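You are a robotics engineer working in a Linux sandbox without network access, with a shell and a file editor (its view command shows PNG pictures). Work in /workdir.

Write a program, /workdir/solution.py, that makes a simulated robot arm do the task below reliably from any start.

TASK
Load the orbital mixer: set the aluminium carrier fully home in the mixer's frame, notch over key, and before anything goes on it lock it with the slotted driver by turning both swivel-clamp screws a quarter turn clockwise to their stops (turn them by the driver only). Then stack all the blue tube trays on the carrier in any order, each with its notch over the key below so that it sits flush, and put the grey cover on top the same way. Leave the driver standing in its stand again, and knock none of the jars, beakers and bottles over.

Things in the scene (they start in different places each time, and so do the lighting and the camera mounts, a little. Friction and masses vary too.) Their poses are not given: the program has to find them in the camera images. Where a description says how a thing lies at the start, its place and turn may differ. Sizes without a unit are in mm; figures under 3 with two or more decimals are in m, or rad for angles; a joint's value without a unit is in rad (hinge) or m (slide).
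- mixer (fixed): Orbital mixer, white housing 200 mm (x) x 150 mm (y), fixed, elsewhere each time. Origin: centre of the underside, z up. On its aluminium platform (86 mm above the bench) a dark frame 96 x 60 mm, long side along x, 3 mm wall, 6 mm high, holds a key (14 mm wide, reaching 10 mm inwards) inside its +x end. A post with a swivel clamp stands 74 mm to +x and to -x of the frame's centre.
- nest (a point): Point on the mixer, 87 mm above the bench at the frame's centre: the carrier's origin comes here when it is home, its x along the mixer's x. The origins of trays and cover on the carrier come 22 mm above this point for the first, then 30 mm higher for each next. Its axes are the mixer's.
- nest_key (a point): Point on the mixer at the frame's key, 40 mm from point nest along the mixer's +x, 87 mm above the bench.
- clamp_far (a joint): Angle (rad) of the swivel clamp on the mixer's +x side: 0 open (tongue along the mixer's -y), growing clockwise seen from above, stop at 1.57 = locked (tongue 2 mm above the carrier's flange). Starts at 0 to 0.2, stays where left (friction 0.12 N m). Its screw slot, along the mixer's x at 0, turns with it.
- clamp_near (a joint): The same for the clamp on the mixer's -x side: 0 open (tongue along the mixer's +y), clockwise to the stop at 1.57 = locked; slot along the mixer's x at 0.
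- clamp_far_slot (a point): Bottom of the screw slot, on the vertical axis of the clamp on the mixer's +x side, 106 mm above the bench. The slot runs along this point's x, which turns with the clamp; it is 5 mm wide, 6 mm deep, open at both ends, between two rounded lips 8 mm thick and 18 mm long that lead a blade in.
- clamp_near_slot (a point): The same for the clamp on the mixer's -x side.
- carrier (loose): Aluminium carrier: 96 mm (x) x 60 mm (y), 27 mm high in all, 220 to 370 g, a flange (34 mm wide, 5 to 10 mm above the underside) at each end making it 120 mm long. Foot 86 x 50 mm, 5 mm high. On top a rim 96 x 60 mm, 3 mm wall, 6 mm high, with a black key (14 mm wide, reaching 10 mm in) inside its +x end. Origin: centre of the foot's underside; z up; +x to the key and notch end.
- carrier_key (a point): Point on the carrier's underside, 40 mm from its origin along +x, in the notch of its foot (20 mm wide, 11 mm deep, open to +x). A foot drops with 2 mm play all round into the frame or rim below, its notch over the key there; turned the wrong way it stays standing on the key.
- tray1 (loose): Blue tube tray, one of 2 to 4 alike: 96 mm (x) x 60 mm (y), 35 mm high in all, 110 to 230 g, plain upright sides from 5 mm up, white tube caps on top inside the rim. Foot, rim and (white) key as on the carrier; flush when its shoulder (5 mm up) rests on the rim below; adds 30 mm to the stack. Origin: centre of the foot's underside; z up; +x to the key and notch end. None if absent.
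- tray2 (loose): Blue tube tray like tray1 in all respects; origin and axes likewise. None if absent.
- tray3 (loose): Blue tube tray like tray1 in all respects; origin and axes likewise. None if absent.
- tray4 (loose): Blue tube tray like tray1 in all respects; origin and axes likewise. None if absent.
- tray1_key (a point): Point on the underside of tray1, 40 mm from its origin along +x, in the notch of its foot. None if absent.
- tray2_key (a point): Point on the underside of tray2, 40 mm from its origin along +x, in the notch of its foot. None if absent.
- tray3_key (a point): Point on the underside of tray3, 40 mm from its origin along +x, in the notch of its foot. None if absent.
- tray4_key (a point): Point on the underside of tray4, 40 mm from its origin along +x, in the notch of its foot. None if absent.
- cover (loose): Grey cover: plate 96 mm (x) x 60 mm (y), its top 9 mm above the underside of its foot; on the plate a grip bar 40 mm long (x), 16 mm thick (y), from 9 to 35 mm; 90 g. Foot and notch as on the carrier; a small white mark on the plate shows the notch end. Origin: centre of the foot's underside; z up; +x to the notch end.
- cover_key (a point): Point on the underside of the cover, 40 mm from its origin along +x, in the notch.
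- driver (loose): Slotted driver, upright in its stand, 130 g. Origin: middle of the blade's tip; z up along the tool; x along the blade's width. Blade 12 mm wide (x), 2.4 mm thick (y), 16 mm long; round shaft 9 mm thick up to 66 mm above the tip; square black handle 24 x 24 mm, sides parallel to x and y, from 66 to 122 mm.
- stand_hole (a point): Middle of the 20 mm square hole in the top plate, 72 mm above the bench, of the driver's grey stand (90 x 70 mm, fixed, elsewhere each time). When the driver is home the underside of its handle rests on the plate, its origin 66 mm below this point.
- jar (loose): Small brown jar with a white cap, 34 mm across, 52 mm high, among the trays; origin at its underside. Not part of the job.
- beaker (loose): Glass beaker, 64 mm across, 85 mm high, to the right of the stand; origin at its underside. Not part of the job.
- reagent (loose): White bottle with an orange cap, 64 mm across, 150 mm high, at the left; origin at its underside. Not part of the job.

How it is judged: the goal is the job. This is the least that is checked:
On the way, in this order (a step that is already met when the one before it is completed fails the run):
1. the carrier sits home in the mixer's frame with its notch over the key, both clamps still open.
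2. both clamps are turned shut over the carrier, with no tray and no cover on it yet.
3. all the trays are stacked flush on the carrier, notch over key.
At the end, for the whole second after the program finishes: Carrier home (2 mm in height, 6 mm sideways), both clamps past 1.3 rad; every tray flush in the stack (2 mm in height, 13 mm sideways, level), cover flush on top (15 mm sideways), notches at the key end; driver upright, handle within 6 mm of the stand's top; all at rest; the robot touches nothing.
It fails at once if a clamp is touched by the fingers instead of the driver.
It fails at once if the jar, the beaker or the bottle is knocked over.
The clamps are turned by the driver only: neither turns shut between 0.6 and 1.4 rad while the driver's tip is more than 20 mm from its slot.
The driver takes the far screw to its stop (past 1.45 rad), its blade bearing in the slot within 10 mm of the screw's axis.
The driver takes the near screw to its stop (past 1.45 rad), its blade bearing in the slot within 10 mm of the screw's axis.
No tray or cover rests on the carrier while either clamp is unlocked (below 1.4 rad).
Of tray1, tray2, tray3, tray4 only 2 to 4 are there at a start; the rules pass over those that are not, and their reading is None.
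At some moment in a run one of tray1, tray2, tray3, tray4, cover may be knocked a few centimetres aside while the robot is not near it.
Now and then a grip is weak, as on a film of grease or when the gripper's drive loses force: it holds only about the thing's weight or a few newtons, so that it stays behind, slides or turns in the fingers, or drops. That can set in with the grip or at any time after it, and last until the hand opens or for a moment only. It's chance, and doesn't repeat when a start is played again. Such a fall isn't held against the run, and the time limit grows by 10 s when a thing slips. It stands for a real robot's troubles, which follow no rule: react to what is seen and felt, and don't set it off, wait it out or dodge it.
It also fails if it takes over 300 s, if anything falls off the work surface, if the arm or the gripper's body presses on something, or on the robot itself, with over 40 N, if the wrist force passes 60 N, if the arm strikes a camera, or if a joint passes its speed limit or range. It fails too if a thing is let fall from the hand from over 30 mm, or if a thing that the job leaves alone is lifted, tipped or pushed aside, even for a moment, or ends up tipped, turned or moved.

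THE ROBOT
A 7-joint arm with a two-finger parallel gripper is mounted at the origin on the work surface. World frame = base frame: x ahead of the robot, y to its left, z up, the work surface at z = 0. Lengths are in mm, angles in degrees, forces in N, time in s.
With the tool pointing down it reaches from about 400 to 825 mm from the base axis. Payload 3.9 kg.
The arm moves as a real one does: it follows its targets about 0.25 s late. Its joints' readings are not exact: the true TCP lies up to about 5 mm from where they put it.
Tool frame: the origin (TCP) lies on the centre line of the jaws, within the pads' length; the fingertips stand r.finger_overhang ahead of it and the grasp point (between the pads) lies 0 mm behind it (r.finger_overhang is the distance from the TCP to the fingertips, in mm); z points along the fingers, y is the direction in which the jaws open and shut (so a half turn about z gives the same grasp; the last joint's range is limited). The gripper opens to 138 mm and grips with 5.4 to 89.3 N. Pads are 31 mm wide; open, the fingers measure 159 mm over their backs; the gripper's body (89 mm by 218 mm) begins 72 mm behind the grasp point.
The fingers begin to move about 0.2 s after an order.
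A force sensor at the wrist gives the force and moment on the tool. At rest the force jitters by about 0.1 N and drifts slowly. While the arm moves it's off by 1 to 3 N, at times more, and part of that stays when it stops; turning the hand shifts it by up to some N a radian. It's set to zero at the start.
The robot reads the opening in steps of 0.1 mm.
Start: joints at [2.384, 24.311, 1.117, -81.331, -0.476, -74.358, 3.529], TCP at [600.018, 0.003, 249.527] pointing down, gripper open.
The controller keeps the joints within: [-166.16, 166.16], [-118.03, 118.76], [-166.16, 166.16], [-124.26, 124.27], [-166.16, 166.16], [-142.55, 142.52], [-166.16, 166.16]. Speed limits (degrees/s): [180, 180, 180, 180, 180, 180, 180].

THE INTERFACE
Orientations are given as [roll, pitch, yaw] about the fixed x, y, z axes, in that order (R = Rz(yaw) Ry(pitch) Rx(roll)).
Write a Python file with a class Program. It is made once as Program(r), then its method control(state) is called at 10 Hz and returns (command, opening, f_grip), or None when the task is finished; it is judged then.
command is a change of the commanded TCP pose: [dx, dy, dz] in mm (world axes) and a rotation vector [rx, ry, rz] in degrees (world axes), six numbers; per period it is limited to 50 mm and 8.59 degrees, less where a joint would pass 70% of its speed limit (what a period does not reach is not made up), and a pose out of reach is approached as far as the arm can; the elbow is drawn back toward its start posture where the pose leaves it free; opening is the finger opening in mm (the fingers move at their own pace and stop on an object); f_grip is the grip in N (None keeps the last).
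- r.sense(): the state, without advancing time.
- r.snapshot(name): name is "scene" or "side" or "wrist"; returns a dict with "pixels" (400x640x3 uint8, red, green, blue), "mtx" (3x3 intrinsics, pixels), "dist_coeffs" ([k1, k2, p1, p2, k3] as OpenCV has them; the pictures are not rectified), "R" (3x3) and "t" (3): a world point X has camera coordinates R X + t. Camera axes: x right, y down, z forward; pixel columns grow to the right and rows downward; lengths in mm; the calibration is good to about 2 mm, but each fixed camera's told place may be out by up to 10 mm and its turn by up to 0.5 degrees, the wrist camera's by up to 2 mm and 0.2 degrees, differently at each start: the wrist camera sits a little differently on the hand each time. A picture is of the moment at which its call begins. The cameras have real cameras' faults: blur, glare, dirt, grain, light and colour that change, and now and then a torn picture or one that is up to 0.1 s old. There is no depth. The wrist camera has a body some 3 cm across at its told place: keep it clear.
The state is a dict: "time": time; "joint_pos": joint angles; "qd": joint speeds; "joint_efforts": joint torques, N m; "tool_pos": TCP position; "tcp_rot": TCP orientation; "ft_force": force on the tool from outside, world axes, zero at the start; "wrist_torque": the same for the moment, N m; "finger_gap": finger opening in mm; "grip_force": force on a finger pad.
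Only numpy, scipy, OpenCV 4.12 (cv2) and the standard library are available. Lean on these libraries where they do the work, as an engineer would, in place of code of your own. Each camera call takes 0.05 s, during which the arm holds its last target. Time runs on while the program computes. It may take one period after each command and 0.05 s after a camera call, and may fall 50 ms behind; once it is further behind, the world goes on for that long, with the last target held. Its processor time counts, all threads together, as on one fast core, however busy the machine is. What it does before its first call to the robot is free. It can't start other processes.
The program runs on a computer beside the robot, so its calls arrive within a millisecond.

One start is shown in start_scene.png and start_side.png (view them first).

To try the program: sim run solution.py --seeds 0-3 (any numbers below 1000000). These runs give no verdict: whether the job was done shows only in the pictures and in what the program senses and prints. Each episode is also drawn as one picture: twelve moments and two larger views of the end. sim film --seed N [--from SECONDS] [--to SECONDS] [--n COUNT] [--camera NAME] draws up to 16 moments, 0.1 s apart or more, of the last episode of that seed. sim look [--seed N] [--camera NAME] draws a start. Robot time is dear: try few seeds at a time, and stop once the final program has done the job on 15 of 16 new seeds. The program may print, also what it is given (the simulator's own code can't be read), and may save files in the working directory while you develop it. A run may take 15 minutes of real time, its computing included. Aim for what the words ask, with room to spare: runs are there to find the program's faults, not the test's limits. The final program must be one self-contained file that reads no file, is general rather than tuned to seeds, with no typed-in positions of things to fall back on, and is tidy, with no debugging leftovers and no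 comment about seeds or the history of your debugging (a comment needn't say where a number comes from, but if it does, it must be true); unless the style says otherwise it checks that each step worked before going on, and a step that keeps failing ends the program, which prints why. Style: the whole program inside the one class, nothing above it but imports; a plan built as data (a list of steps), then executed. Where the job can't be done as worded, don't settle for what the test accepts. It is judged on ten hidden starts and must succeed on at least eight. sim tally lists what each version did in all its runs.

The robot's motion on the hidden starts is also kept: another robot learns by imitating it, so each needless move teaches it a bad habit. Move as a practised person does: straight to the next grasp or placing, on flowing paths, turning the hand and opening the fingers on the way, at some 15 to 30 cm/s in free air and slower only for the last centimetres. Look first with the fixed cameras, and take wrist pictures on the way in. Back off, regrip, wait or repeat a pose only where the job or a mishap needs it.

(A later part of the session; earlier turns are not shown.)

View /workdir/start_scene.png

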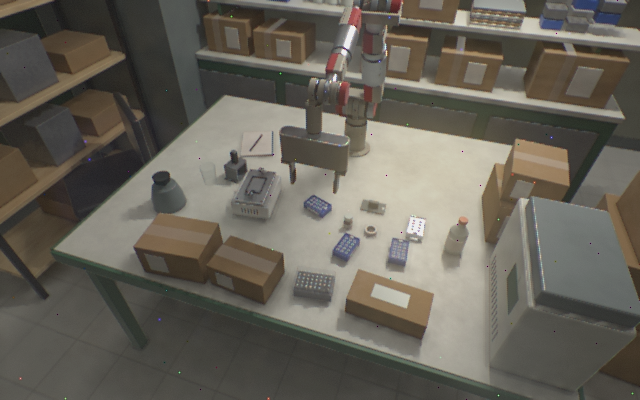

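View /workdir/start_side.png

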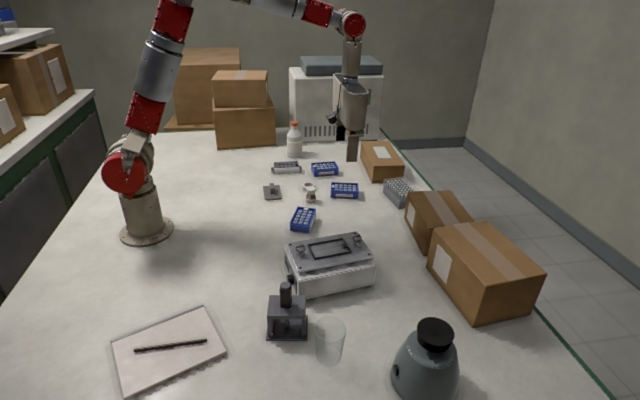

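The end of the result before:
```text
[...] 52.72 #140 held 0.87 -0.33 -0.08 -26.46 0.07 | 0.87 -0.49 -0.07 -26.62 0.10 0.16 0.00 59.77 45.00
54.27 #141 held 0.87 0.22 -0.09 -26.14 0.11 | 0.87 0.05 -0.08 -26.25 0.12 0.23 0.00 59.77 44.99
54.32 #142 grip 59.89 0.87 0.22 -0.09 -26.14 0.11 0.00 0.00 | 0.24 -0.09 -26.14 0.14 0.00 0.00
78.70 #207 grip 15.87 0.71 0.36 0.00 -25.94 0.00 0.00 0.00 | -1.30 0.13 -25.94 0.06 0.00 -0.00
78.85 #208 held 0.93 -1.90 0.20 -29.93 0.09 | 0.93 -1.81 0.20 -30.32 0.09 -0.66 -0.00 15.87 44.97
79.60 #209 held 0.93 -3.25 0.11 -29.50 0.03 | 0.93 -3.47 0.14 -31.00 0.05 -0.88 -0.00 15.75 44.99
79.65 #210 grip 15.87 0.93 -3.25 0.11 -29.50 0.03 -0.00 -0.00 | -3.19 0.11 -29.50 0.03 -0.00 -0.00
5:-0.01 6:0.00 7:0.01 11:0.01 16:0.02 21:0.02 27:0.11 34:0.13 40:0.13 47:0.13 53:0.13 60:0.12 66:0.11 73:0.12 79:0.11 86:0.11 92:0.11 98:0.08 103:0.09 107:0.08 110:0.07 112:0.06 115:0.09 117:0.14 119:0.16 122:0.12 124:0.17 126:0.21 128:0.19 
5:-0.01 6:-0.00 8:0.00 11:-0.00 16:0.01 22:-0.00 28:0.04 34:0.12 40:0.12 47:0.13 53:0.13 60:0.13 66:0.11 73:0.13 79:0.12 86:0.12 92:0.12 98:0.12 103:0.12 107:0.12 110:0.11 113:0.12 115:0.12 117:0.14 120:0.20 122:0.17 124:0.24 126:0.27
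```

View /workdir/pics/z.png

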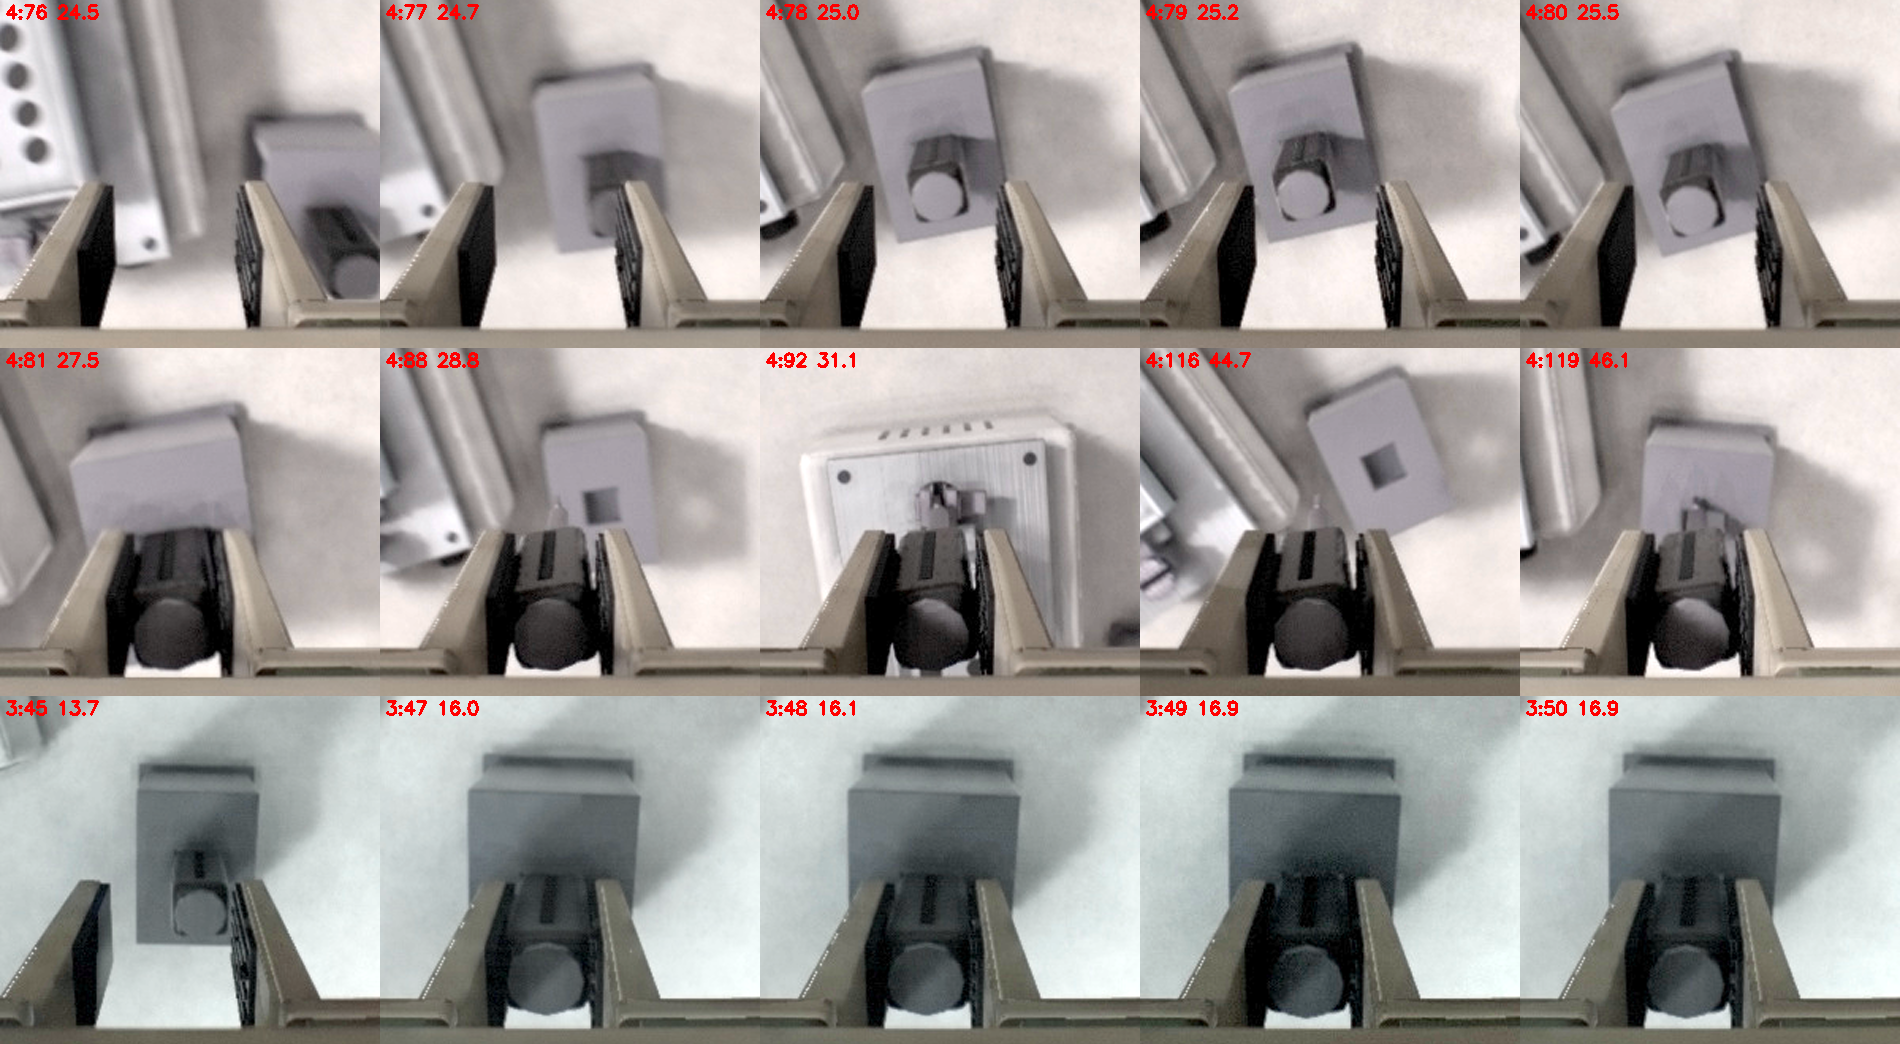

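```bash
cd /workdir; cat > /tmp/e.py <<'E'
import sys; sys.path.insert(0,'/workdir/dev'); from ed import *
sub('''A "hole" is a box with walls facing inwards.''','''A "hole" is a box with walls facing inwards,
    # a "plinth" one whose foot juts out by 5 mm.''')
between('        "stand": [("box"','        "driver": [("box"','''        "stand": [("plinth", 0, 0, 80, 60, 72, 0, -1, 1), ("box", 0, 0, 80, 60, 72, 72, 0, 0.6),
                  ("box", 0, 0, 24, 24, 126, 74, -1, 0.3)],
''')
sub('''[("box", 0, 0, 96, 60, 9, 5, -1, 1), ("box", 40.2, 0, 9.9, 14.3''','''[("box", 0, 0, 95.4, 59.5, 9, 5, -1, 1), ("box", 40, 0, 9.9, 14.3''')
sub('BLADE_PLAY = 25','BLADE_PLAY = 26')
sub('''weight / len(points), sx)
                     for p, n''','''weight / len(points), sx,
                      5 * (shape == "plinth")) for p, n''')
sub('normal x, normal y, shade, weight, size)','normal x, normal y, shade, weight, size, jut)')
sub('''        top, bottom = self.apply(pose, model[:, :3]), self.apply(pose, model[:, [0, 1, 3]])
        facing = ((eye - top) * normals).sum(1) > 0
''','''        top, bottom = self.apply(pose, model[:, :3]), self.apply(pose, model[:, [0, 1, 3]]) + model[:, 9:] * normals
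        slope = model[:, 9:] / np.maximum(model[:, 2:3] - model[:, 3:4], 1)
        facing = ((eye - top) * (normals + slope * pose[:3, 2])).sum(1) > 0
''')
between('    def sight(','    def search(','''    def sight(self, view, thing):
        """Measure a resting thing in a wrist picture and merge that with its earlier sightings."""
        kind = "platform" if thing.kind == "mixer" and self.stack[1:] else thing.kind
        stand, needed = self.only("stand"), 0.35 if kind in ("stand", "bottle") else 0.5
        if (self.visible(view, kind, thing.pose) < (0.4 if thing.kind == "mixer" else 0.65)
                or kind == "driver" and not stand.sightings):
            return False
        thing.tried, guess = view.time, thing.pose.copy()
        if kind == "driver" and not thing.sightings:
            guess[:3, 3] = stand.pose[:3, 3] + (0, 0, self.DRIVER_HOME)
        elif guess[2, 3] < 15 and thing.kind not in ("mixer", "driver") and not thing.astray:
            guess[2, 3] = self.bench_height()

        def measure(start):
            free = thing.kind == "mixer" or thing.astray and start[2, 3] > 15
            result = self.fit(view, kind, start, [4, 4, 4 if free else 0.05, 4, 0.01, 0.01])
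            tilted = self.fit(view, kind, result[0], [4, 4, 5, 4, 8, 8]) if thing.astray else result
            return tilted if tilted[1] > result[1] + 0.15 else result

        stacked = any(thing is s for s in self.stack)
        pose, quality, spread = measure(guess)
        settled = stacked and (len(self.stack) > 1 or len(thing.sightings) > 2)
        if not settled and (quality < needed + 0.2 or thing.seen < 0 or kind == "driver"):
            results = [(pose, quality, spread)] + [measure(start) for start in self.search(view, thing, guess)]
            pose, quality, spread = max(results, key=lambda result: result[1])
        self.note("sight", kind, quality, view.speed, *self.coords(pose), *spread[:4])
        if quality < needed:
            return False
        coords = self.coords(pose)
        if kind in ("stand", "driver"):
            along = self.wrap(coords[3] if kind == "stand" else self.coords(stand.pose)[3], 180)
            coords[3] = along + self.wrap(coords[3] - along, 90)
        distance = np.linalg.norm(view.eye - self.apply(pose, self.models[kind][:, :3]).mean(0))
        error = np.hypot(2 * spread, 0.2 * (distance / 200) ** 2 + 0.008 * view.speed) / quality ** 2
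        thing.sightings = (thing.sightings + [(coords, error)])[-40 if stacked else -5:]
        thing.pose, thing.seen = self.merge(thing.sightings), view.time
        return True

    def merge(self, sightings):
        """The weighted mean of the heaviest group of sightings that agree."""
        values, errors = (np.array(column) for column in zip(*sightings))
        offsets, weights = values - values[:, None], errors ** -2
        offsets[..., 3] = self.wrap(offsets[..., 3])
        agree = np.all(np.abs(offsets) < 2 + errors, axis=2)
        best = (agree @ weights[:, :2].min(1)).argmax()
        return self.pose(*values[best] + np.average(offsets[best], axis=0, weights=weights * agree[best, :, None]))

''')
sub('''    def search(self, view, thing, kind, guess):
        """The best upright pose of a thing near a guess, for each level it may lie on."""
        steps = np.arange(-6, 7.0) if kind == "driver" else np.arange(-78, 79, 3.0)
''','''    def search(self, view, thing, guess):
        """The best upright pose of a thing near a guess, for each level it may lie on."""
        kind = thing.kind
        steps = np.arange(-14, 15.0) if kind == "driver" else np.arange(-78, 79, 3.0)
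''')
sub('self.yaws(thing.kind, 7.5)','self.yaws(kind, 7.5)')
between('    def stow(','    def recount','''    def stow(self, kind):
        """Stand the driver where it was taken from."""
        driver = self.only(kind)
        if self.held is None:
            yield from self.pick(driver)
        home = self.pose(*self.driver_home, self.coords(driver.pose)[3])
        yield from self.insert(lambda: home, None, depth=66, play=2.5)
        yield from self.release()
        self.note("stowed", *(driver.pose[:3, 3] - home[:3, 3]))
        if np.abs(driver.pose[:3, 3] - home[:3, 3]).max() > 7:
            raise self.Setback("the driver is not home")

''')
sub('''            yield from self.pick(self.only("driver"))
''','''            yield from self.pick(self.only("driver"))
            self.driver_home = self.held.pose[:3, 3]
''')
sub('self.mount, self.state, self.clutter = np.zeros(3), None, {}','self.mount, self.state, self.clutter = np.zeros(3), None, {}\n        self.first_grip = self.driver_home = self.area = None')
between('        yield from self.insert(seat, below','        self.stack.append(part)','''        # The carrier's flanges pass close by the clamps well before its foot enters the frame.
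        yield from self.insert(seat, below, depth=20 if kind == "carrier" else 5, play=1.1)
        yield from self.release()
        offset = self.coords(np.linalg.inv(seat()) @ part.pose)
        self.note("seated", kind, *offset)
        if self.proud(part, seat()) > 3.6 or np.abs(offset).max() > 5:
            part.astray = True
            raise self.Setback("it does not sit flush")
''')
sub('high = self.held.pose[2, 3] - place()[2, 3]','high = self.proud(self.held, place())')
sub('if high < 2.7:','if high < 2.9:')
sub('''    def carry(self, place, above, landmark):''','''    def proud(self, part, place):
        """How far the highest point of a part's underside is above its place."""
        return self.apply(np.linalg.inv(place) @ part.pose, self.bulk[part.kind] * (0.9, 0.9, 0))[:, 2].max()

    def carry(self, place, above, landmark):''')
sub('''            if (self.slipping() and self.held.kind != "driver"
''','''            if (self.slipping() and landmark is self.stack[-1] and self.held.kind != "driver"
''')
sub('''        self.route(self.holding(place, 60))
        while self.remaining() > 0.3:
            yield
            self.watch(None)
        yield from self.descend(lambda: self.holding(place), None, 0, play=5)
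''','''        yield from self.carry(lambda: place, 30, None)
        yield from self.descend(lambda: self.holding(place), None, 0, play=5)
        if self.state["tool_pos"][2] > self.holding(place)[2] + 15:
            raise self.Setback("something is under it")
''')
sub('''        start = np.r_[self.state["tool_pos"], self.goal[3:]]
''','''        start, resting = np.r_[self.state["tool_pos"], self.goal[3:]], self.clock - self.rested < 0.5
''')
sub('if self.slipping() and np.linalg.norm(position[:2] - start[:2]) < 12:','if self.slipping() and resting and np.linalg.norm(position[:2] - start[:2]) < 12:')
sub('''        self.held.pose = view.hand @ self.grip

    def track_held''','''        self.held.pose, self.rested = view.hand @ self.grip, self.clock

    def track_held''')
sub('''        yield from self.wait(0.4)

    def move_jaws''','''        yield from self.wait(0.4)
        self.rested = self.clock

    def move_jaws''')
sub('self.first_grip = self.driver_home = self.area = None','self.first_grip = self.driver_home = self.area = self.rested = None')
sub('''        yield from self.move_jaws(self.width + self.JAW_ROOM)
        x, y, z, yaw''','''        part.pose = self.hand() @ self.grip
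        yield from self.move_jaws(self.width + self.JAW_ROOM)
        x, y, z, yaw''')
sub('''        if part.astray or np.linalg.norm(self.only("bottle").pose[:2, 3] - part.pose[:2, 3]) < 185:
            height = max(height, 200)  # high enough to see all around it, and the bottle's cap
''','''        bottle = self.only("bottle")
        if (part.astray and not part.sightings
                or not bottle.sightings and np.linalg.norm(bottle.pose[:2, 3] - part.pose[:2, 3]) < 185):
            height = max(height, 200)  # high enough to see all around it, and the bottle's cap
''')
sub('''        freedom = 3 * self.held.astray
        grip, quality = self.fit_held(view, self.grip, 1 if self.held.kind == "driver" else 3, freedom, freedom)
''','''        kind, askew = self.held.kind, self.held.astray and self.held.pose[2, 3] > 15
        grip, quality = self.fit_held(view, self.grip, 1 if kind == "driver" else 3,
                                      3 * (askew or kind in ("tray", "carrier")), 3 * askew)
''')
sub('''        return self.state["grip_force"] < 0.3 * self.GRIP or np.linalg.norm((self.grip - self.first_grip)[:3, 3]) > 3.5''','''        slid = np.linalg.norm((self.grip - self.first_grip)[:3, 3])
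        return self.state["grip_force"] < 0.5 * self.GRIP or slid > (5 if self.held.kind == "cover" else 3)''')
sub('return self.stack[0].pose[2, 3]','return self.stack[0].pose[2, 3] - 0.7')
sub('np.median(torques) + 0.07','np.median(torques) + 0.06'); sub('max(2.2, 0.4','max(2.6, 0.4')
sub('''        if focus is not None and focus.kind == "driver":''','''        if focus is not None and focus.kind == "driver" and not focus.sightings:''')
E
python3 /tmp/e.py; cat > /tmp/c.py <<'E'
import sys; sys.path.insert(0,'dev')
from cal import *
from types import SimpleNamespace
ims=[]
for r in range(1,7):
    d=run(r); F={n[3]:n[4:] for n in d['notes'] if n[2]=='found'}; g=[n for n in d['notes'] if n[2]=='grasp' and n[3]=='driver'][0]; k1=[n for n in d['notes'] if n[2]=='grip' and n[0]>g[0]][0][1]
    p.things=[]; p.stack=[p.add('mixer',dict(d['things'])['mixer'])]; p.stack.append(p.add('carrier',np.eye(4))); st=p.add('stand',p.pose(*F['stand'])); dr=p.add('driver',p.pose(*F['driver']))
    p.note=lambda *a: print('  ',r,k,a[1],np.array(a[2:8]))
    for k in range(g[1]-3,k1):
        v=V(r,k); p.sight(v,st); p.sight(v,dr)
    print(r,p.coords(st.pose)[:4],p.coords(dr.pose)[:4],'hand at grip',d['shots'][k1][1]['tool_pos'])
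    v=V(r,13); im=v.rgb.clip(0,255).astype(np.uint8).copy()
    for kind,T in d['things']:
        if kind in('jar','roll','bottle'):
            for q in p.project(v,p.apply(T,p.models[kind][:24,:3])): cv2.circle(im,(int(q[0]),int(q[1])),1,(255,0,0),-1)
    ims.append(im)
sheet(ims,3)
E
python3 /tmp/c.py
```

View /workdir/pics/z.png

```text
   1 42 stand [   0.59  184.93  406.92 -418.36    1.33  169.46]
   1 43 stand [   0.63   64.01  408.32 -418.75    1.34  -10.36]
   1 43 driver [   0.82   64.01  402.55 -416.34    7.33   64.1 ]
   1 44 stand [   0.58   25.52  406.59 -418.62    1.35  -10.24]
   1 44 driver [   0.75   25.52  402.56 -416.38    7.33   64.09]
1 [ 407.24 -418.65    1.34  -10.31] [ 402.56 -416.37    7.33  -25.9 ] hand at grip [ 402.91 -416.1    99.55]
   2 36 stand [   0.55   83.06  501.19 -370.72    1.24   -2.83]
   2 37 stand [   0.66  113.    498.96 -370.42    1.23   -3.22]
   2 37 driver [   0.63  113.    498.47 -370.83    7.24   24.28]
   2 38 stand [   0.65  211.73  496.92 -370.1     1.23   -3.25]
   2 38 driver [   0.62  211.73  498.44 -370.62    7.24   22.41]
   2 39 stand [   0.69  321.26  497.11 -370.1     1.23   -1.98]
   2 39 driver [   0.63  321.26  498.4  -371.11    7.23   21.48]
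2 [ 499.18 -370.44    1.23   -2.97] [ 498.46 -370.81    7.24   23.05] hand at grip [ 498.84 -370.88   99.91]
   3 44 stand [   0.65   74.76  438.95 -360.23    1.32   -1.6 ]
   3 44 driver [   0.53   74.76  437.41 -360.13    7.32   80.52]
   3 45 stand [   0.77   28.41  438.83 -360.24    1.31   -1.77]
   3 45 driver [   0.79   28.41  439.78 -361.71    7.31    0.06]
   3 46 stand [   0.76   98.2   438.84 -360.22    1.31   -1.73]
   3 46 driver [   0.72   98.2   439.78 -361.71    7.31    0.2 ]
3 [ 438.85 -360.23    1.31   -1.74] [ 439.66 -361.63    7.31   -0.12] hand at grip [ 438.65 -361.05   99.83]
   4 77 stand [   0.42  146.38  460.94 -372.09    3.77  170.24]
   4 78 stand [   0.63   39.66  461.82 -369.23    3.76   -7.67]
   4 78 driver [   0.64   39.66  462.79 -370.58    9.76  -11.23]
   4 79 stand [   0.64   39.05  461.79 -369.23    3.76   -7.64]
   4 79 driver [   0.62   39.05  462.96 -370.7     9.76   82.95]
   4 80 stand [   0.59   78.67  461.91 -369.49    3.77   -7.36]
   4 80 driver [   0.6    78.67  462.92 -370.67    9.76   -7.54]
4 [ 461.8  -369.31    3.76   -7.64] [ 462.88 -370.64    9.76   -8.42] hand at grip [ 462.92 -370.67   99.93]
   5 50 stand [   0.56  202.91  388.43 -368.26    1.56    5.66]
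   5 51 stand [   0.78   61.46  388.   -368.29    1.55    5.46]
   5 51 driver [   0.69   61.46  388.69 -367.11    7.55   67.56]
   5 52 stand [   0.81   32.68  387.91 -368.34    1.55    5.37]
   5 52 driver [   0.76   32.68  388.68 -367.26    7.55  -21.94]
   5 53 stand [   0.78  137.17  388.12 -368.26    1.56    5.38]
   5 53 driver [   0.71  137.17  388.69 -367.11    7.54  -23.42]
5 [ 387.96 -368.31    1.55    5.4 ] [ 388.68 -367.21    7.55  -22.45] hand at grip [ 389.1  -367.13  100.46]
   6 55 stand [   0.56   47.07  481.58 -418.25    2.04  169.84]
   6 56 stand [   0.55   84.42  481.38 -418.75    2.04  169.64]
   6 57 stand [   0.54   99.28  480.15 -425.      2.05  169.89]
   6 57 driver [   0.59   99.28  480.55 -423.01    8.04   60.03]
   6 58 stand [   0.65  150.67  480.67 -421.29    2.05   -9.91]
   6 58 driver [   0.54  150.67  480.13 -423.25    8.04   60.86]
   6 59 stand [   0.6   179.88  479.72 -425.85    2.04  169.75]
   6 59 driver [   0.62  179.88  480.5  -422.99    8.04  -26.64]
6 [ 481.06 -420.37    2.04  -10.16] [ 480.45 -423.05    8.04  -28.72] hand at grip [ 480.82 -422.96  100.55]
```

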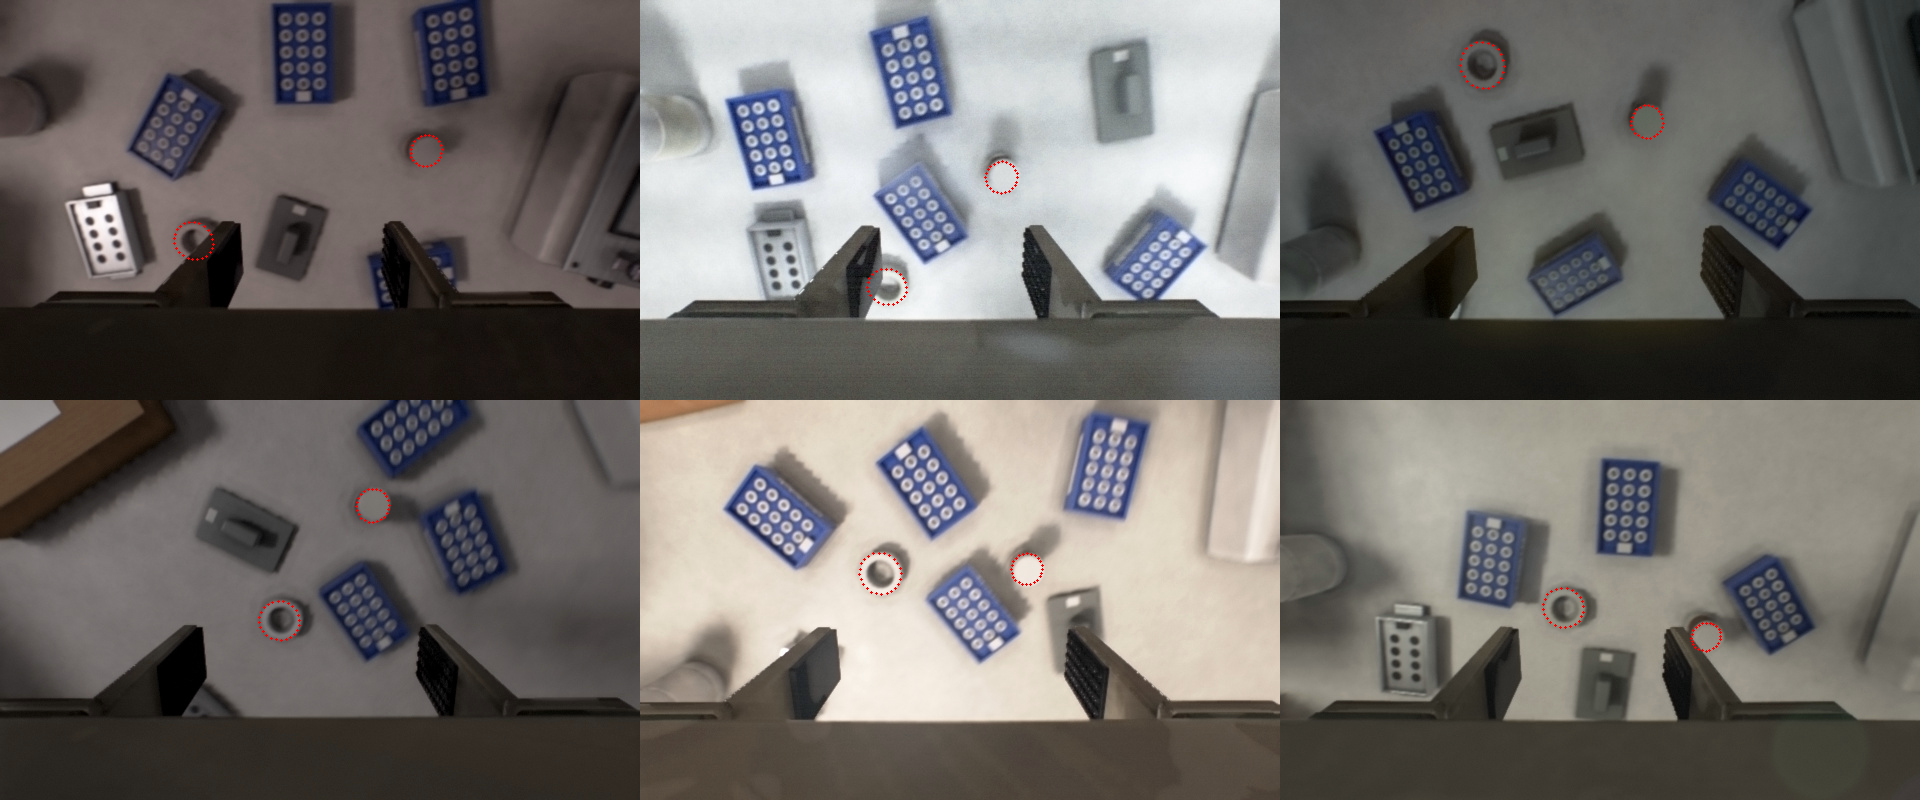

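```bash
cd /workdir && wc -l solution.py && sed -n 1,470p solution.py
```

```bash
cd /workdir && sed -n 470,1100p solution.py
```

```bash
cd /workdir && cat dev/run.py dev/sum.py dev/show.py dev/lg.py dev/ed.py dev/pic.py; sim tally; ls data
```

```text
1045 solution.py
from types import SimpleNamespace

import cv2
import numpy as np
from numpy.lib.stride_tricks import sliding_window_view
from scipy.ndimage import maximum_filter
from scipy.spatial.transform import Rotation


class Program:
    """Loads the orbital mixer: carrier, both clamps, every tray, cover.

    The fixed cameras find things roughly; the wrist camera fits edge models to them on the way in and
    watches what is held. Steps are generators that yield once per control period, and motion is a sum
    of overlapping strokes. A pose is a 4x4 matrix or its coordinates (x, y, z, yaw, pitch, roll), in mm
    and degrees. The "hand" frame is the tool frame turned over, so that its z points up like a part's.
    """

    class Setback(Exception):
        """A step did not work; it may be tried again."""

    # Visible outlines in each thing's frame: (shape, x, y, size x, size y, top z, bottom z, shade, weight).
    # Shade is +1 if brighter inside, -1 if darker, 0 if either. A "hole" is a box with walls facing inwards,
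    # a "plinth" one whose foot juts out by 5 mm.
    PLATFORM = [("box", 0, 0, 192.8, 109.2, 86, 82, 0, 1)] + [
        ("disc", 88 * i, 46.8 * j, 6.4, 6.4, 86.6, 86.6, -1, 0.3) for i in (-1, 1) for j in (-1, 1)]
    OUTLINES = {
        "tray": [("box", 0, 0, 96, 60, 35, 5, -1, 1), ("box", 40.2, 0, 9.7, 14.2, 34.7, 34.7, 1, 0.7)] + [
            ("disc", 15.52 * i - 3, 16.53 * j, size, size, 32, 32, shade, 0.05)
            for i in range(-2, 3) for j in (-1, 0, 1) for size, shade in ((11.2, 1), (6.4, -1))],
        "carrier": [("box", 0, 0, 95.6, 60, 27, 27, 0, 0.8), ("box", 40.1, 0, 9.2, 13.7, 26.6, 26.6, -1, 0.5)] + [
            ("disc", 15.93 * i - 26.6, 12 * j, 11.2, 11.2, 22.3, 22.3, -1, 0.2) for i in range(4) for j in (-1, 1)],
        "cover": [("box", 0, 0, 95.4, 59.5, 9, 5, -1, 1), ("box", 40, 0, 9.9, 14.3, 9.3, 9.3, 1, 0.7),
                  ("box", 0, 0, 37.5, 15, 35, 35, 0, 0.3)],
        "mixer": PLATFORM + [("box", 0, 0, 96, 60, 92, 86, -1, 1), ("hole", 0, 0, 90, 54, 92, 86, 1, 1),
                             ("box", 40, 0, 10, 14, 92, 86, -1, 0.5)],
        "platform": PLATFORM,
        "stand": [("plinth", 0, 0, 80, 60, 72, 0, -1, 1), ("box", 0, 0, 80, 60, 72, 72, 0, 0.6),
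                  ("box", 0, 0, 24, 24, 126, 74, -1, 0.3)],
        "driver": [("box", 0, 0, 22.6, 22.6, 122, 72, -1, 0.6), ("box", 0, 0, 23, 23, 121, 121, 0, 0.4),
                   ("disc", 0, 0, 20.7, 20.7, 126, 126, 0, 1)],
        "jar": [("disc", 0, 0, 32, 32, 52, 52, 0, 1), ("disc", 0, 0, 33, 33, 52, 2, 0, 0.5)],
        "roll": [("disc", 0, 0, 47, 47, 19, 19, 1, 1), ("disc", 0, 0, 32, 32, 19, 19, -1, 1)],
        "bottle": [("disc", 0, 0, 32, 32, 150, 132, 1, 1)],
    }
    # Bulk to keep clear of: (centre x, size x, size y, height); a size y of 0 makes it round.
    SOLIDS = {
        "tray": [(0, 96, 60, 35)], "carrier": [(0, 96, 60, 27), (0, 120, 34, 10)],
        "cover": [(0, 96, 60, 9), (0, 40, 16, 35)], "stand": [(0, 90, 70, 72)], "driver": [(0, 24, 24, 125)],
        "mixer": [(0, 200, 150, 86), (0, 96, 60, 92), (74, 26, 56, 112), (-74, 26, 56, 112)],
        "jar": [(0, 34, 0, 52)], "roll": [(0, 48, 0, 20)], "bottle": [(0, 70, 0, 150)],
    }
    # Grasps, the usual one first: (hand's yaw on the part, width between the jaws, TCP height on the part).
    GRASPS = {"tray": [(0, 60, 22), (90, 96, 27)], "carrier": [(0, 60, 21), (90, 96, 26)],
              "cover": [(0, 16, 26), (90, 40, 26)], "driver": [(0, 24, 92)]}
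    RISE = {"mixer": 87, "carrier": 22, "tray": 30}  # from a thing's origin to that of the part seated on it
    CLAMPS = {"far": 74, "near": -74}
    SLOT_HEIGHT, DRIVER_HOME = 106, 6
    BLADE_PLAY = 26  # the blade turns this far from the middle of a slot before it bears
    FINGER_BIAS = (-0.5, -0.22, 2.85)  # where the fingertips' outline fits when the camera is as told
    START = (600.018, 0.003, 249.527, 0, 0, 0)
    SPEED, ACCELERATION, TURN_SPEED, TURN_ACCELERATION = 260, 520, 66, 150
    GRIP, JAW_ROOM, TRIES = 45, 16, 5

    def __init__(self, r):
        cv2.setNumThreads(1)
        self.r = r
        self.models = {kind: self.edge_points(outlines) for kind, outlines in self.OUTLINES.items()}
        self.bulk = {kind: self.solid_points(solids) for kind, solids in self.SOLIDS.items()}
        self.bench = np.arange(330, 770, 3.0), np.arange(-560, 600, 3.0)
        self.goal, self.sent, self.strokes = np.array(self.START), self.pose(*self.START), []
        self.opening, self.clock, self.last_command, self.last_picture = 138.0, 0.0, 0.0, -1.0
        self.things, self.stack, self.held, self.grip, self.width = [], [], None, None, 0
        self.mount, self.state, self.clutter = np.zeros(3), None, {}
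        self.first_grip = self.driver_home = self.area = self.rested = None
        self.job = self.run()

    def control(self, state):
        self.state = state
        if next(self.job, "finished") == "finished":
            return None
        self.clock += self.period()
        self.last_command = self.r.sense()["time"]
        self.strokes = [s for s in self.strokes if s.start + s.duration > self.clock]
        wanted = self.pose(*self.target())
        shift = wanted[:3, 3] - self.sent[:3, 3]
        turn = Rotation.from_matrix(wanted[:3, :3] @ self.sent[:3, :3].T).as_rotvec(degrees=True)
        shift *= 48 / max(np.linalg.norm(shift), 48)
        turn *= 8.5 / max(np.linalg.norm(turn), 8.5)
        self.sent[:3, 3] += shift
        self.sent[:3, :3] = Rotation.from_rotvec(turn, degrees=True).as_matrix() @ self.sent[:3, :3]
        return np.r_[shift, turn], self.opening, self.GRIP

    # ---------------------------------------------------------------- the plan

    def run(self):
        try:
            self.survey()
            plan = [(self.load, "carrier"), (self.lock, "far"), (self.lock, "near"), (self.stow, "driver")]
            plan += [(self.load, "tray")] * len(self.loose("tray"))
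            plan += [(self.recount, "tray"), (self.load, "cover"), (self.leave, "mixer")]
            for step, subject in plan:
                yield from self.attempt(step, subject)
        except RuntimeError as reason:
            print(f"Stopped: {reason}")
            return
        print(f"Mixer loaded with {len(self.stack) - 3} trays.")

    def attempt(self, step, subject):
        for _ in range(self.TRIES):
            try:
                return (yield from step(subject))
            except self.Setback as reason:
                print(f"{self.state['time']:.1f} s, {step.__name__} {subject}: {reason}")
                self.halt()
                yield
        raise RuntimeError(f"'{step.__name__} {subject}' failed {self.TRIES} times")

    def load(self, kind):
        """Fetch one part and seat it on the stack."""
        if self.held is None:
            part = min(self.loose(kind), key=lambda p: (not p.astray, self.choose_grasp(p).cost))
            if not (yield from self.pick(part)):
                yield from self.set_aside()
                if not (yield from self.pick(part)):
                    yield from self.set_aside()
                    raise self.Setback("no grasp serves to seat it")
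        part, below = self.held, self.stack[-1]

        def seat():
            x, y, z, yaw = self.coords(below.pose)[:4]
            return self.pose(x, y, z + self.RISE[below.kind], yaw)

        # The carrier's flanges pass close by the clamps well before its foot enters the frame.
        yield from self.insert(seat, below, depth=20 if kind == "carrier" else 5, play=1.1)
        yield from self.release()
        offset = self.coords(np.linalg.inv(seat()) @ part.pose)
        self.note("seated", kind, *offset)
        if self.proud(part, seat()) > 3.6 or np.abs(offset).max() > 5:
            part.astray = True
            raise self.Setback("it does not sit flush")
        self.stack.append(part)

    def lock(self, clamp):
        """Turn one clamp's screw to its stop with the driver."""
        mixer = self.stack[0]
        if self.held is None:
            yield from self.pick(self.only("driver"))
            self.driver_home = self.held.pose[:3, 3]

        def slot():
            return mixer.pose @ self.pose(self.CLAMPS[clamp], 0, self.SLOT_HEIGHT, -mixer.turned[clamp])

        yield from self.insert(slot, mixer, depth=6, play=2)
        yield from self.turn_screw(clamp)

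    def stow(self, kind):
        """Stand the driver where it was taken from."""
        driver = self.only(kind)
        if self.held is None:
            yield from self.pick(driver)
        home = self.pose(*self.driver_home, self.coords(driver.pose)[3])
        yield from self.insert(lambda: home, None, depth=66, play=2.5)
        yield from self.release()
        self.note("stowed", *(driver.pose[:3, 3] - home[:3, 3]))
        if np.abs(driver.pose[:3, 3] - home[:3, 3]).max() > 7:
            raise self.Setback("the driver is not home")

    def recount(self, kind):
        """Make sure with the fixed cameras that no tray is left on the bench."""
        for _ in range(len(self.find_trays(self.fixed_views(1)))):
            yield from self.attempt(self.load, kind)

    def leave(self, _):
        self.stroke(self.up(60))
        yield from self.wait(1.2)

    def note(self, *values):
        pass

    # ---------------------------------------------------------------- handling

    def choose_grasp(self, part):
        """The clear grasp that needs least turning; `direct` says whether it also serves to seat the part.

        Where the gripper's body would not fit, the hand stands off-centre with its jaws wider, and
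        closing them slides the part to the middle."""
        x, y, _, yaw = self.coords(part.pose)[:4]
        mixer, obstacles, options = self.coords(self.stack[0].pose), self.obstacles(part), []
        obstacles = obstacles[np.hypot(obstacles[:, 0] - x, obstacles[:, 1] - y) < 190]
        for offset, width, height in self.GRASPS[part.kind]:
            for shift in (0,) if offset or part.kind == "driver" else (0, -11, 11, -22, 22, -32, 32):
                centre = self.apply(part.pose, np.array([0, shift, height]))
                opening = width + self.JAW_ROOM + 2 * abs(shift)
                swept = [(0, 0, 52, 30, -height)] if shift else []
                room = self.room(np.r_[centre, yaw + offset], self.hand_shapes(opening) + swept, obstacles)
                for turn in (offset, offset + 180):
                    final = self.reachable_yaw(mixer[3] + turn, mixer)
                    direct = abs(final - self.bearing(mixer)) < 160 and not (offset and part.kind == "carrier")
                    for hand_yaw in self.reachable_yaw(yaw + turn, centre) + np.array([-360, 0, 360]):
                        twist = abs(hand_yaw - self.bearing(centre))
                        cost = (abs(hand_yaw - self.goal[3]) + abs(final - hand_yaw) + 3 * max(twist - 160, 0)
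                                + 400 * bool(offset) + 8 * abs(shift) + 600 * (not direct)
                                + 300 * max((6 if shift else 8) - room, 0) + 0.2 * np.hypot(x, y))
                        if twist < 186:
                            options.append(SimpleNamespace(
                                hand=np.r_[centre, hand_yaw, 0, 0], turn=turn, width=width, height=height,
                                shift=shift, opening=opening, room=room, direct=direct, cost=cost))
        return min(options, key=lambda option: option.cost)

    def pick(self, part):
        """Fly to a part, refining its pose on the way, and grip it. Returns whether it can be seated so."""
        grasp, part.sightings, arrived = self.choose_grasp(part), [], None
        self.route(self.hover(part, grasp))
        while True:
            if not self.rising():
                self.opening = grasp.opening
            if self.watch(part):
                grasp = self.choose_grasp(part)
                self.nudge(self.hover(part, grasp), 3)
            if self.remaining() < 0.4:
                if len(part.sightings) > 1 and self.state["time"] - part.seen < 0.6:
                    break
                arrived = arrived or self.clock
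                if self.clock - arrived > 1.5:
                    self.relocate(part)
                    raise self.Setback("it is not where it was expected")
            yield
        self.note("grasp", part.kind, *grasp.hand[:4], grasp.turn, grasp.shift, grasp.room, *self.coords(part.pose))
        if grasp.room < 1:
            raise self.Setback("there is no room to grip it")
        self.opening = grasp.opening

        def aim():
            turn = self.wrap(self.coords(part.pose)[3] + grasp.turn - grasp.hand[3], 90)
            return np.r_[self.apply(part.pose, np.array([0, grasp.shift, grasp.height])), grasp.hand[3] + turn, 0, 0]

        depth = self.bulk[part.kind][:, 2].max() - grasp.height + self.r.finger_overhang
        if (yield from self.descend(aim, part, depth + 6, play=4, feel=False)):
            self.stroke(self.up(50))
            yield from self.wait(0.8)
            raise self.Setback("the hand met something on the way down")
        yield from self.move_jaws(0)
        self.width = self.state["finger_gap"]
        if abs(self.width - grasp.width) > 4:
            yield from self.move_jaws(grasp.opening)
            raise self.Setback(f"the jaws closed to {self.width:.0f} mm")
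        x, _, z, _, pitch, _ = self.coords(np.linalg.inv(self.hand()) @ part.pose @ self.pose(yaw=grasp.turn))
        self.held, self.grip = part, self.pose(x, 0, z, 0, pitch * part.astray) @ self.pose(yaw=-grasp.turn)
        self.learn_grip()
        return grasp.direct

    def hover(self, part, grasp):
        """A pose above a grasp from which the part is seen well and the hand may turn freely."""
        turns = grasp.hand + np.outer(np.arange(0, 180, 30), [0, 0, 0, 1, 0, 0])
        height = max(self.floor(turns, self.obstacles(part), 25).max(), grasp.hand[2] + 80)
        bottle = self.only("bottle")
        if (part.astray and not part.sightings
                or not bottle.sightings and np.linalg.norm(bottle.pose[:2, 3] - part.pose[:2, 3]) < 185):
            height = max(height, 200)  # high enough to see all around it, and the bottle's cap
        return grasp.hand + self.up(height - grasp.hand[2])

    def holding(self, place, above=0.0):
        """The hand's coordinates that put the held part at a pose, or above it."""
        hand = self.coords(place @ np.linalg.inv(self.grip)) + self.up(above)
        hand[3] = self.reachable_yaw(hand[3], hand[:2])
        return hand

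    def insert(self, place, landmark, depth, play):
        """Put the held part `depth` into its place; if it stops too high, try beside that spot."""
        yield from self.carry(place, depth + 36, landmark)
        for offset in ((0, 0), (0, 1.8), (0, -1.8), (2, 0), (-2, 0)):
            if any(offset):
                self.stroke(self.up(20))
                yield from self.wait(0.5)
            touched = yield from self.descend(lambda: self.holding(place() @ self.pose(*offset)), landmark, depth, play)
            self.track_held(self.wrist_view())
            high = self.proud(self.held, place())
            self.note("insert", touched, high, *(self.held.pose[:2, 3] - place()[:2, 3]), *self.coords(self.grip))
            if high < 2.9:
                return
        raise self.Setback(f"it stands {high:.1f} mm too high")

    def proud(self, part, place):
        """How far the highest point of a part's underside is above its place."""
        return self.apply(np.linalg.inv(place) @ part.pose, self.bulk[part.kind] * (0.9, 0.9, 0))[:, 2].max()

    def carry(self, place, above, landmark):
        """Bring the held part above its place; if the grip weakens, put it down where that is quickest."""
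        start, resting = np.r_[self.state["tool_pos"], self.goal[3:]], self.clock - self.rested < 0.5
        self.route(self.holding(place(), above))
        while self.remaining() > 0.3:
            yield
            self.watch(landmark, eager=self.rising())
            position = self.state["tool_pos"]
            if self.slipping() and resting and np.linalg.norm(position[:2] - start[:2]) < 12:
                self.halt()
                self.goal[2] = position[2]
                yield from self.descend(lambda: start, None, 0, play=4, feel=False)
                yield from self.regrip()
                raise self.Setback("the grip was weak")
            if (self.slipping() and landmark is self.stack[-1] and self.held.kind != "driver"
                    and np.linalg.norm(position[:2] - place()[:2, 3]) > 170):
                self.halt()
                yield from self.set_aside()
                raise self.Setback("the grip weakened on the way")
            if not self.rising():
                self.nudge(self.holding(place(), above), 0.4)

    def regrip(self):
        """Open a little and close again while the held part stands on something."""
        self.check_held()
        yield from self.move_jaws(self.width + 9)
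        yield from self.move_jaws(0)
        self.track_held(self.wrist_view())
        self.learn_grip()

    def release(self):
        """Let go, and measure how the part has come to rest."""
        part, self.held = self.held, None
        part.pose = self.hand() @ self.grip
        yield from self.move_jaws(self.width + self.JAW_ROOM)
        x, y, z, yaw = self.coords(part.pose)[:4]
        for _ in range(4):
            view = self.wrist_view()
            pose, quality, _ = self.fit(view, part.kind, self.pose(x, y, z, yaw), [3, 3, 2, 3, 0.01, 0.01])
            tilted, better, _ = self.fit(view, part.kind, pose, [3, 3, 3, 3, 3, 3])
            self.note("rest", quality, *self.coords(pose)[:4], "|", better, *self.coords(tilted))
            if better > quality + 0.12 and part.kind != "driver":
                pose, quality = tilted, better
            if quality > (0.3 if part.kind == "driver" else 0.5):
                part.pose, part.astray, part.sightings = pose, False, [(self.coords(pose), np.full(6, 0.15))]
                return
            yield
        part.astray = part.kind != "driver"
        raise self.Setback("it is not seen where it was put")

    def set_aside(self):
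        """Put the held part on the nearest free spot among the parts where its usual grasp is clear."""
        x, y, _, yaw = self.coords(self.held.pose)[:4]
        _, width, height = self.GRASPS[self.held.kind][0]
        obstacles, steps = self.obstacles(self.held), np.arange(-240, 241, 20)
        spots = sorted(((x + i, y + j) for i in steps for j in steps), key=lambda s: np.hypot(s[0] - x, s[1] - y))
        for spot in spots:
            if np.all((self.area[0] < spot) & (spot < self.area[1])) and np.hypot(*spot) > 425:
                place = self.pose(*spot, self.bench_height(), yaw)
                usual = self.hand_shapes(width + self.JAW_ROOM)[:3] + [(0, 0, 60, 30, -height)]
                if (self.room(self.coords(place) + self.up(height), usual, obstacles) > 14
                        and self.room(self.holding(place), self.hand_shapes(self.width + self.JAW_ROOM), obstacles) > 10):
                    break
        else:
            raise self.Setback("there is no free spot to put it down")
        yield from self.carry(lambda: place, 30, None)
        yield from self.descend(lambda: self.holding(place), None, 0, play=5)
        if self.state["tool_pos"][2] > self.holding(place)[2] + 15:
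            raise self.Setback("something is under it")
        yield from self.release()

    def turn_screw(self, clamp):
        """Turn clockwise, giving way to side forces, until the torque climbs above the screw's friction."""
        if self.slipping():
            yield from self.regrip()
        mixer, stop = self.stack[0], 90 + self.BLADE_PLAY
        square = self.goal[3] + mixer.turned[clamp]  # the hand's yaw with the blade along the mixer
        force, moment = self.state["ft_force"], self.state["wrist_torque"][2]
        torques, rate, angle = [], 0, 0
        while len(torques) < 5 or min(torques[-2:]) < np.median(torques) + 0.06 or angle < stop - 14:
            side = (self.state["ft_force"] - force)[:2]
            self.goal[:2] += 0.02 * side * max(1 - 7 / max(np.linalg.norm(side), 1), 0)
            rate = min(rate + 2, 6.5, max(2.6, 0.4 * (stop - square + self.goal[3])))
            self.goal[3] -= rate
            yield
            angle = self.wrap(square - self.coords(self.hand())[3])
            torque = self.state["wrist_torque"][2] - moment
            self.note("turn", angle, torque, *(self.state["ft_force"] - force), self.state["finger_gap"], self.state["grip_force"])
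            torques.append(torque)
            if torque > 0.06:
                mixer.turned[clamp] = np.clip(angle - self.BLADE_PLAY, mixer.turned[clamp], 90)
            weak = self.slipping() or self.state["finger_gap"] > self.width + 1.5
            if weak or torque > 0.7 or angle > stop + 25:
                self.stroke(np.r_[0, 0, 0, square - mixer.turned[clamp] - self.goal[3], 0, 0])
                yield from self.wait(0.9)
                if weak:
                    yield from self.regrip()
                    return (yield from self.turn_screw(clamp))
                raise self.Setback("the screw is blocked" if torque > 0.7 else "no stop was felt")
        if np.median(torques) < 0.04:
            raise self.Setback("the screw did not turn with the blade")
        self.stroke(np.r_[0, 0, 0, square - angle + 12 - self.goal[3], 0, 0])
        yield from self.wait(0.4)
        self.rested = self.clock

    def move_jaws(self, opening):
        self.opening, start = opening, self.clock
        while self.clock - start < 2:
            gap = self.state["finger_gap"]
            yield
            still = abs(self.state["finger_gap"] - gap) < 0.25 and self.clock - start > 0.35
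            if abs(self.state["finger_gap"] - opening) < 4 or still and (not opening or self.clock - start > 1):
                return

    # ---------------------------------------------------------------- motion

    def hand(self):
        return self.pose(*self.state["tool_pos"], *self.state["tcp_rot"][::-1]) @ self.pose(roll=180)

    def period(self):
        """The time since the last command, which a picture lengthens; a longer stall is not made up."""
        return np.clip(self.r.sense()["time"] - self.last_command, 0.1, 0.16)

    def timing(self, delta, speed=None, ramp=0.0):
        """Duration and ramp time of a stroke with a trapezoid of speed."""
        duration, ramp = 0.3, max(ramp, 0.15)
        for size, top, gain in ((np.linalg.norm(delta[:3]), speed or self.SPEED, self.ACCELERATION),
                                (np.linalg.norm(delta[3:]), self.TURN_SPEED, self.TURN_ACCELERATION)):
            rising = min(top / gain, np.sqrt(size / gain))
            duration, ramp = max(duration, max(size / top, rising) + rising), max(ramp, rising)
        duration = max(duration, 2 * ramp)
        return duration, ramp

    @staticmethod
    def progress(time, duration, ramp):
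        time = np.clip(time, 0, duration)
        early, late = np.minimum(time, ramp), np.maximum(time - duration + ramp, 0)
        return (time - early + (early ** 2 - late ** 2) / (2 * ramp)) / (duration - ramp)

    def stroke(self, delta, delay=0.0, speed=None, ramp=0.0):
        duration, ramp = self.timing(delta, speed, ramp)
        self.strokes.append(SimpleNamespace(start=self.clock + delay, duration=duration, ramp=ramp, delta=delta))
        self.goal = self.goal + delta

    def target(self):
        return self.goal - sum(s.delta * (1 - self.progress(self.clock - s.start, s.duration, s.ramp))
                               for s in self.strokes)

    def remaining(self):
        """How long the larger strokes still run."""
        return max([s.start + s.duration - self.clock for s in self.strokes if np.abs(s.delta).max() > 4], default=0)

    def rising(self):
        """Whether the hand is still lifting clear before it sets off sideways."""
        return any(s.start > self.clock - 0.2 and np.abs(s.delta[[0, 1, 3]]).max() > 20 for s in self.strokes)

    def nudge(self, goal, deadband):
        """Blend a correction of the goal into the motion under way."""
        delta = goal - self.goal
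        if np.abs(delta).max() > max(deadband, 0.05):
            waiting = max([s.start - self.clock for s in self.strokes if s.delta[:2].any()], default=0)
            self.stroke(delta, max(waiting, 0))

    def route(self, goal):
        """Plan one arc to a goal: rise, cross and descend overlap as far as the things below allow."""
        start = self.goal
        across = (goal - start) * [1, 1, 0, 1, 1, 1]
        duration, ramp = self.timing(across)
        times = np.linspace(0, duration, 40)
        floor = self.floor(start + np.outer(self.progress(times, duration, ramp), across),
                           self.obstacles(self.held), 12)
        if np.abs(across).max() < 3:
            floor[:] = 0
        top = max(floor.max(), start[2], goal[2])

        def leg(height, floor):
            """The gentlest climb from a height to the top that hardly holds up the crossing."""
            choices = []
            for speed in (60, 90, 130, 180, 240):
                span, rise = self.timing(self.up(top - height), speed)
                grid = np.linspace(0, span, 30)
                reached = np.interp(floor, height + (top - height + 1e-6) * self.progress(grid, span, rise), grid)
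                wait = max((reached - times).max(), 0)
```

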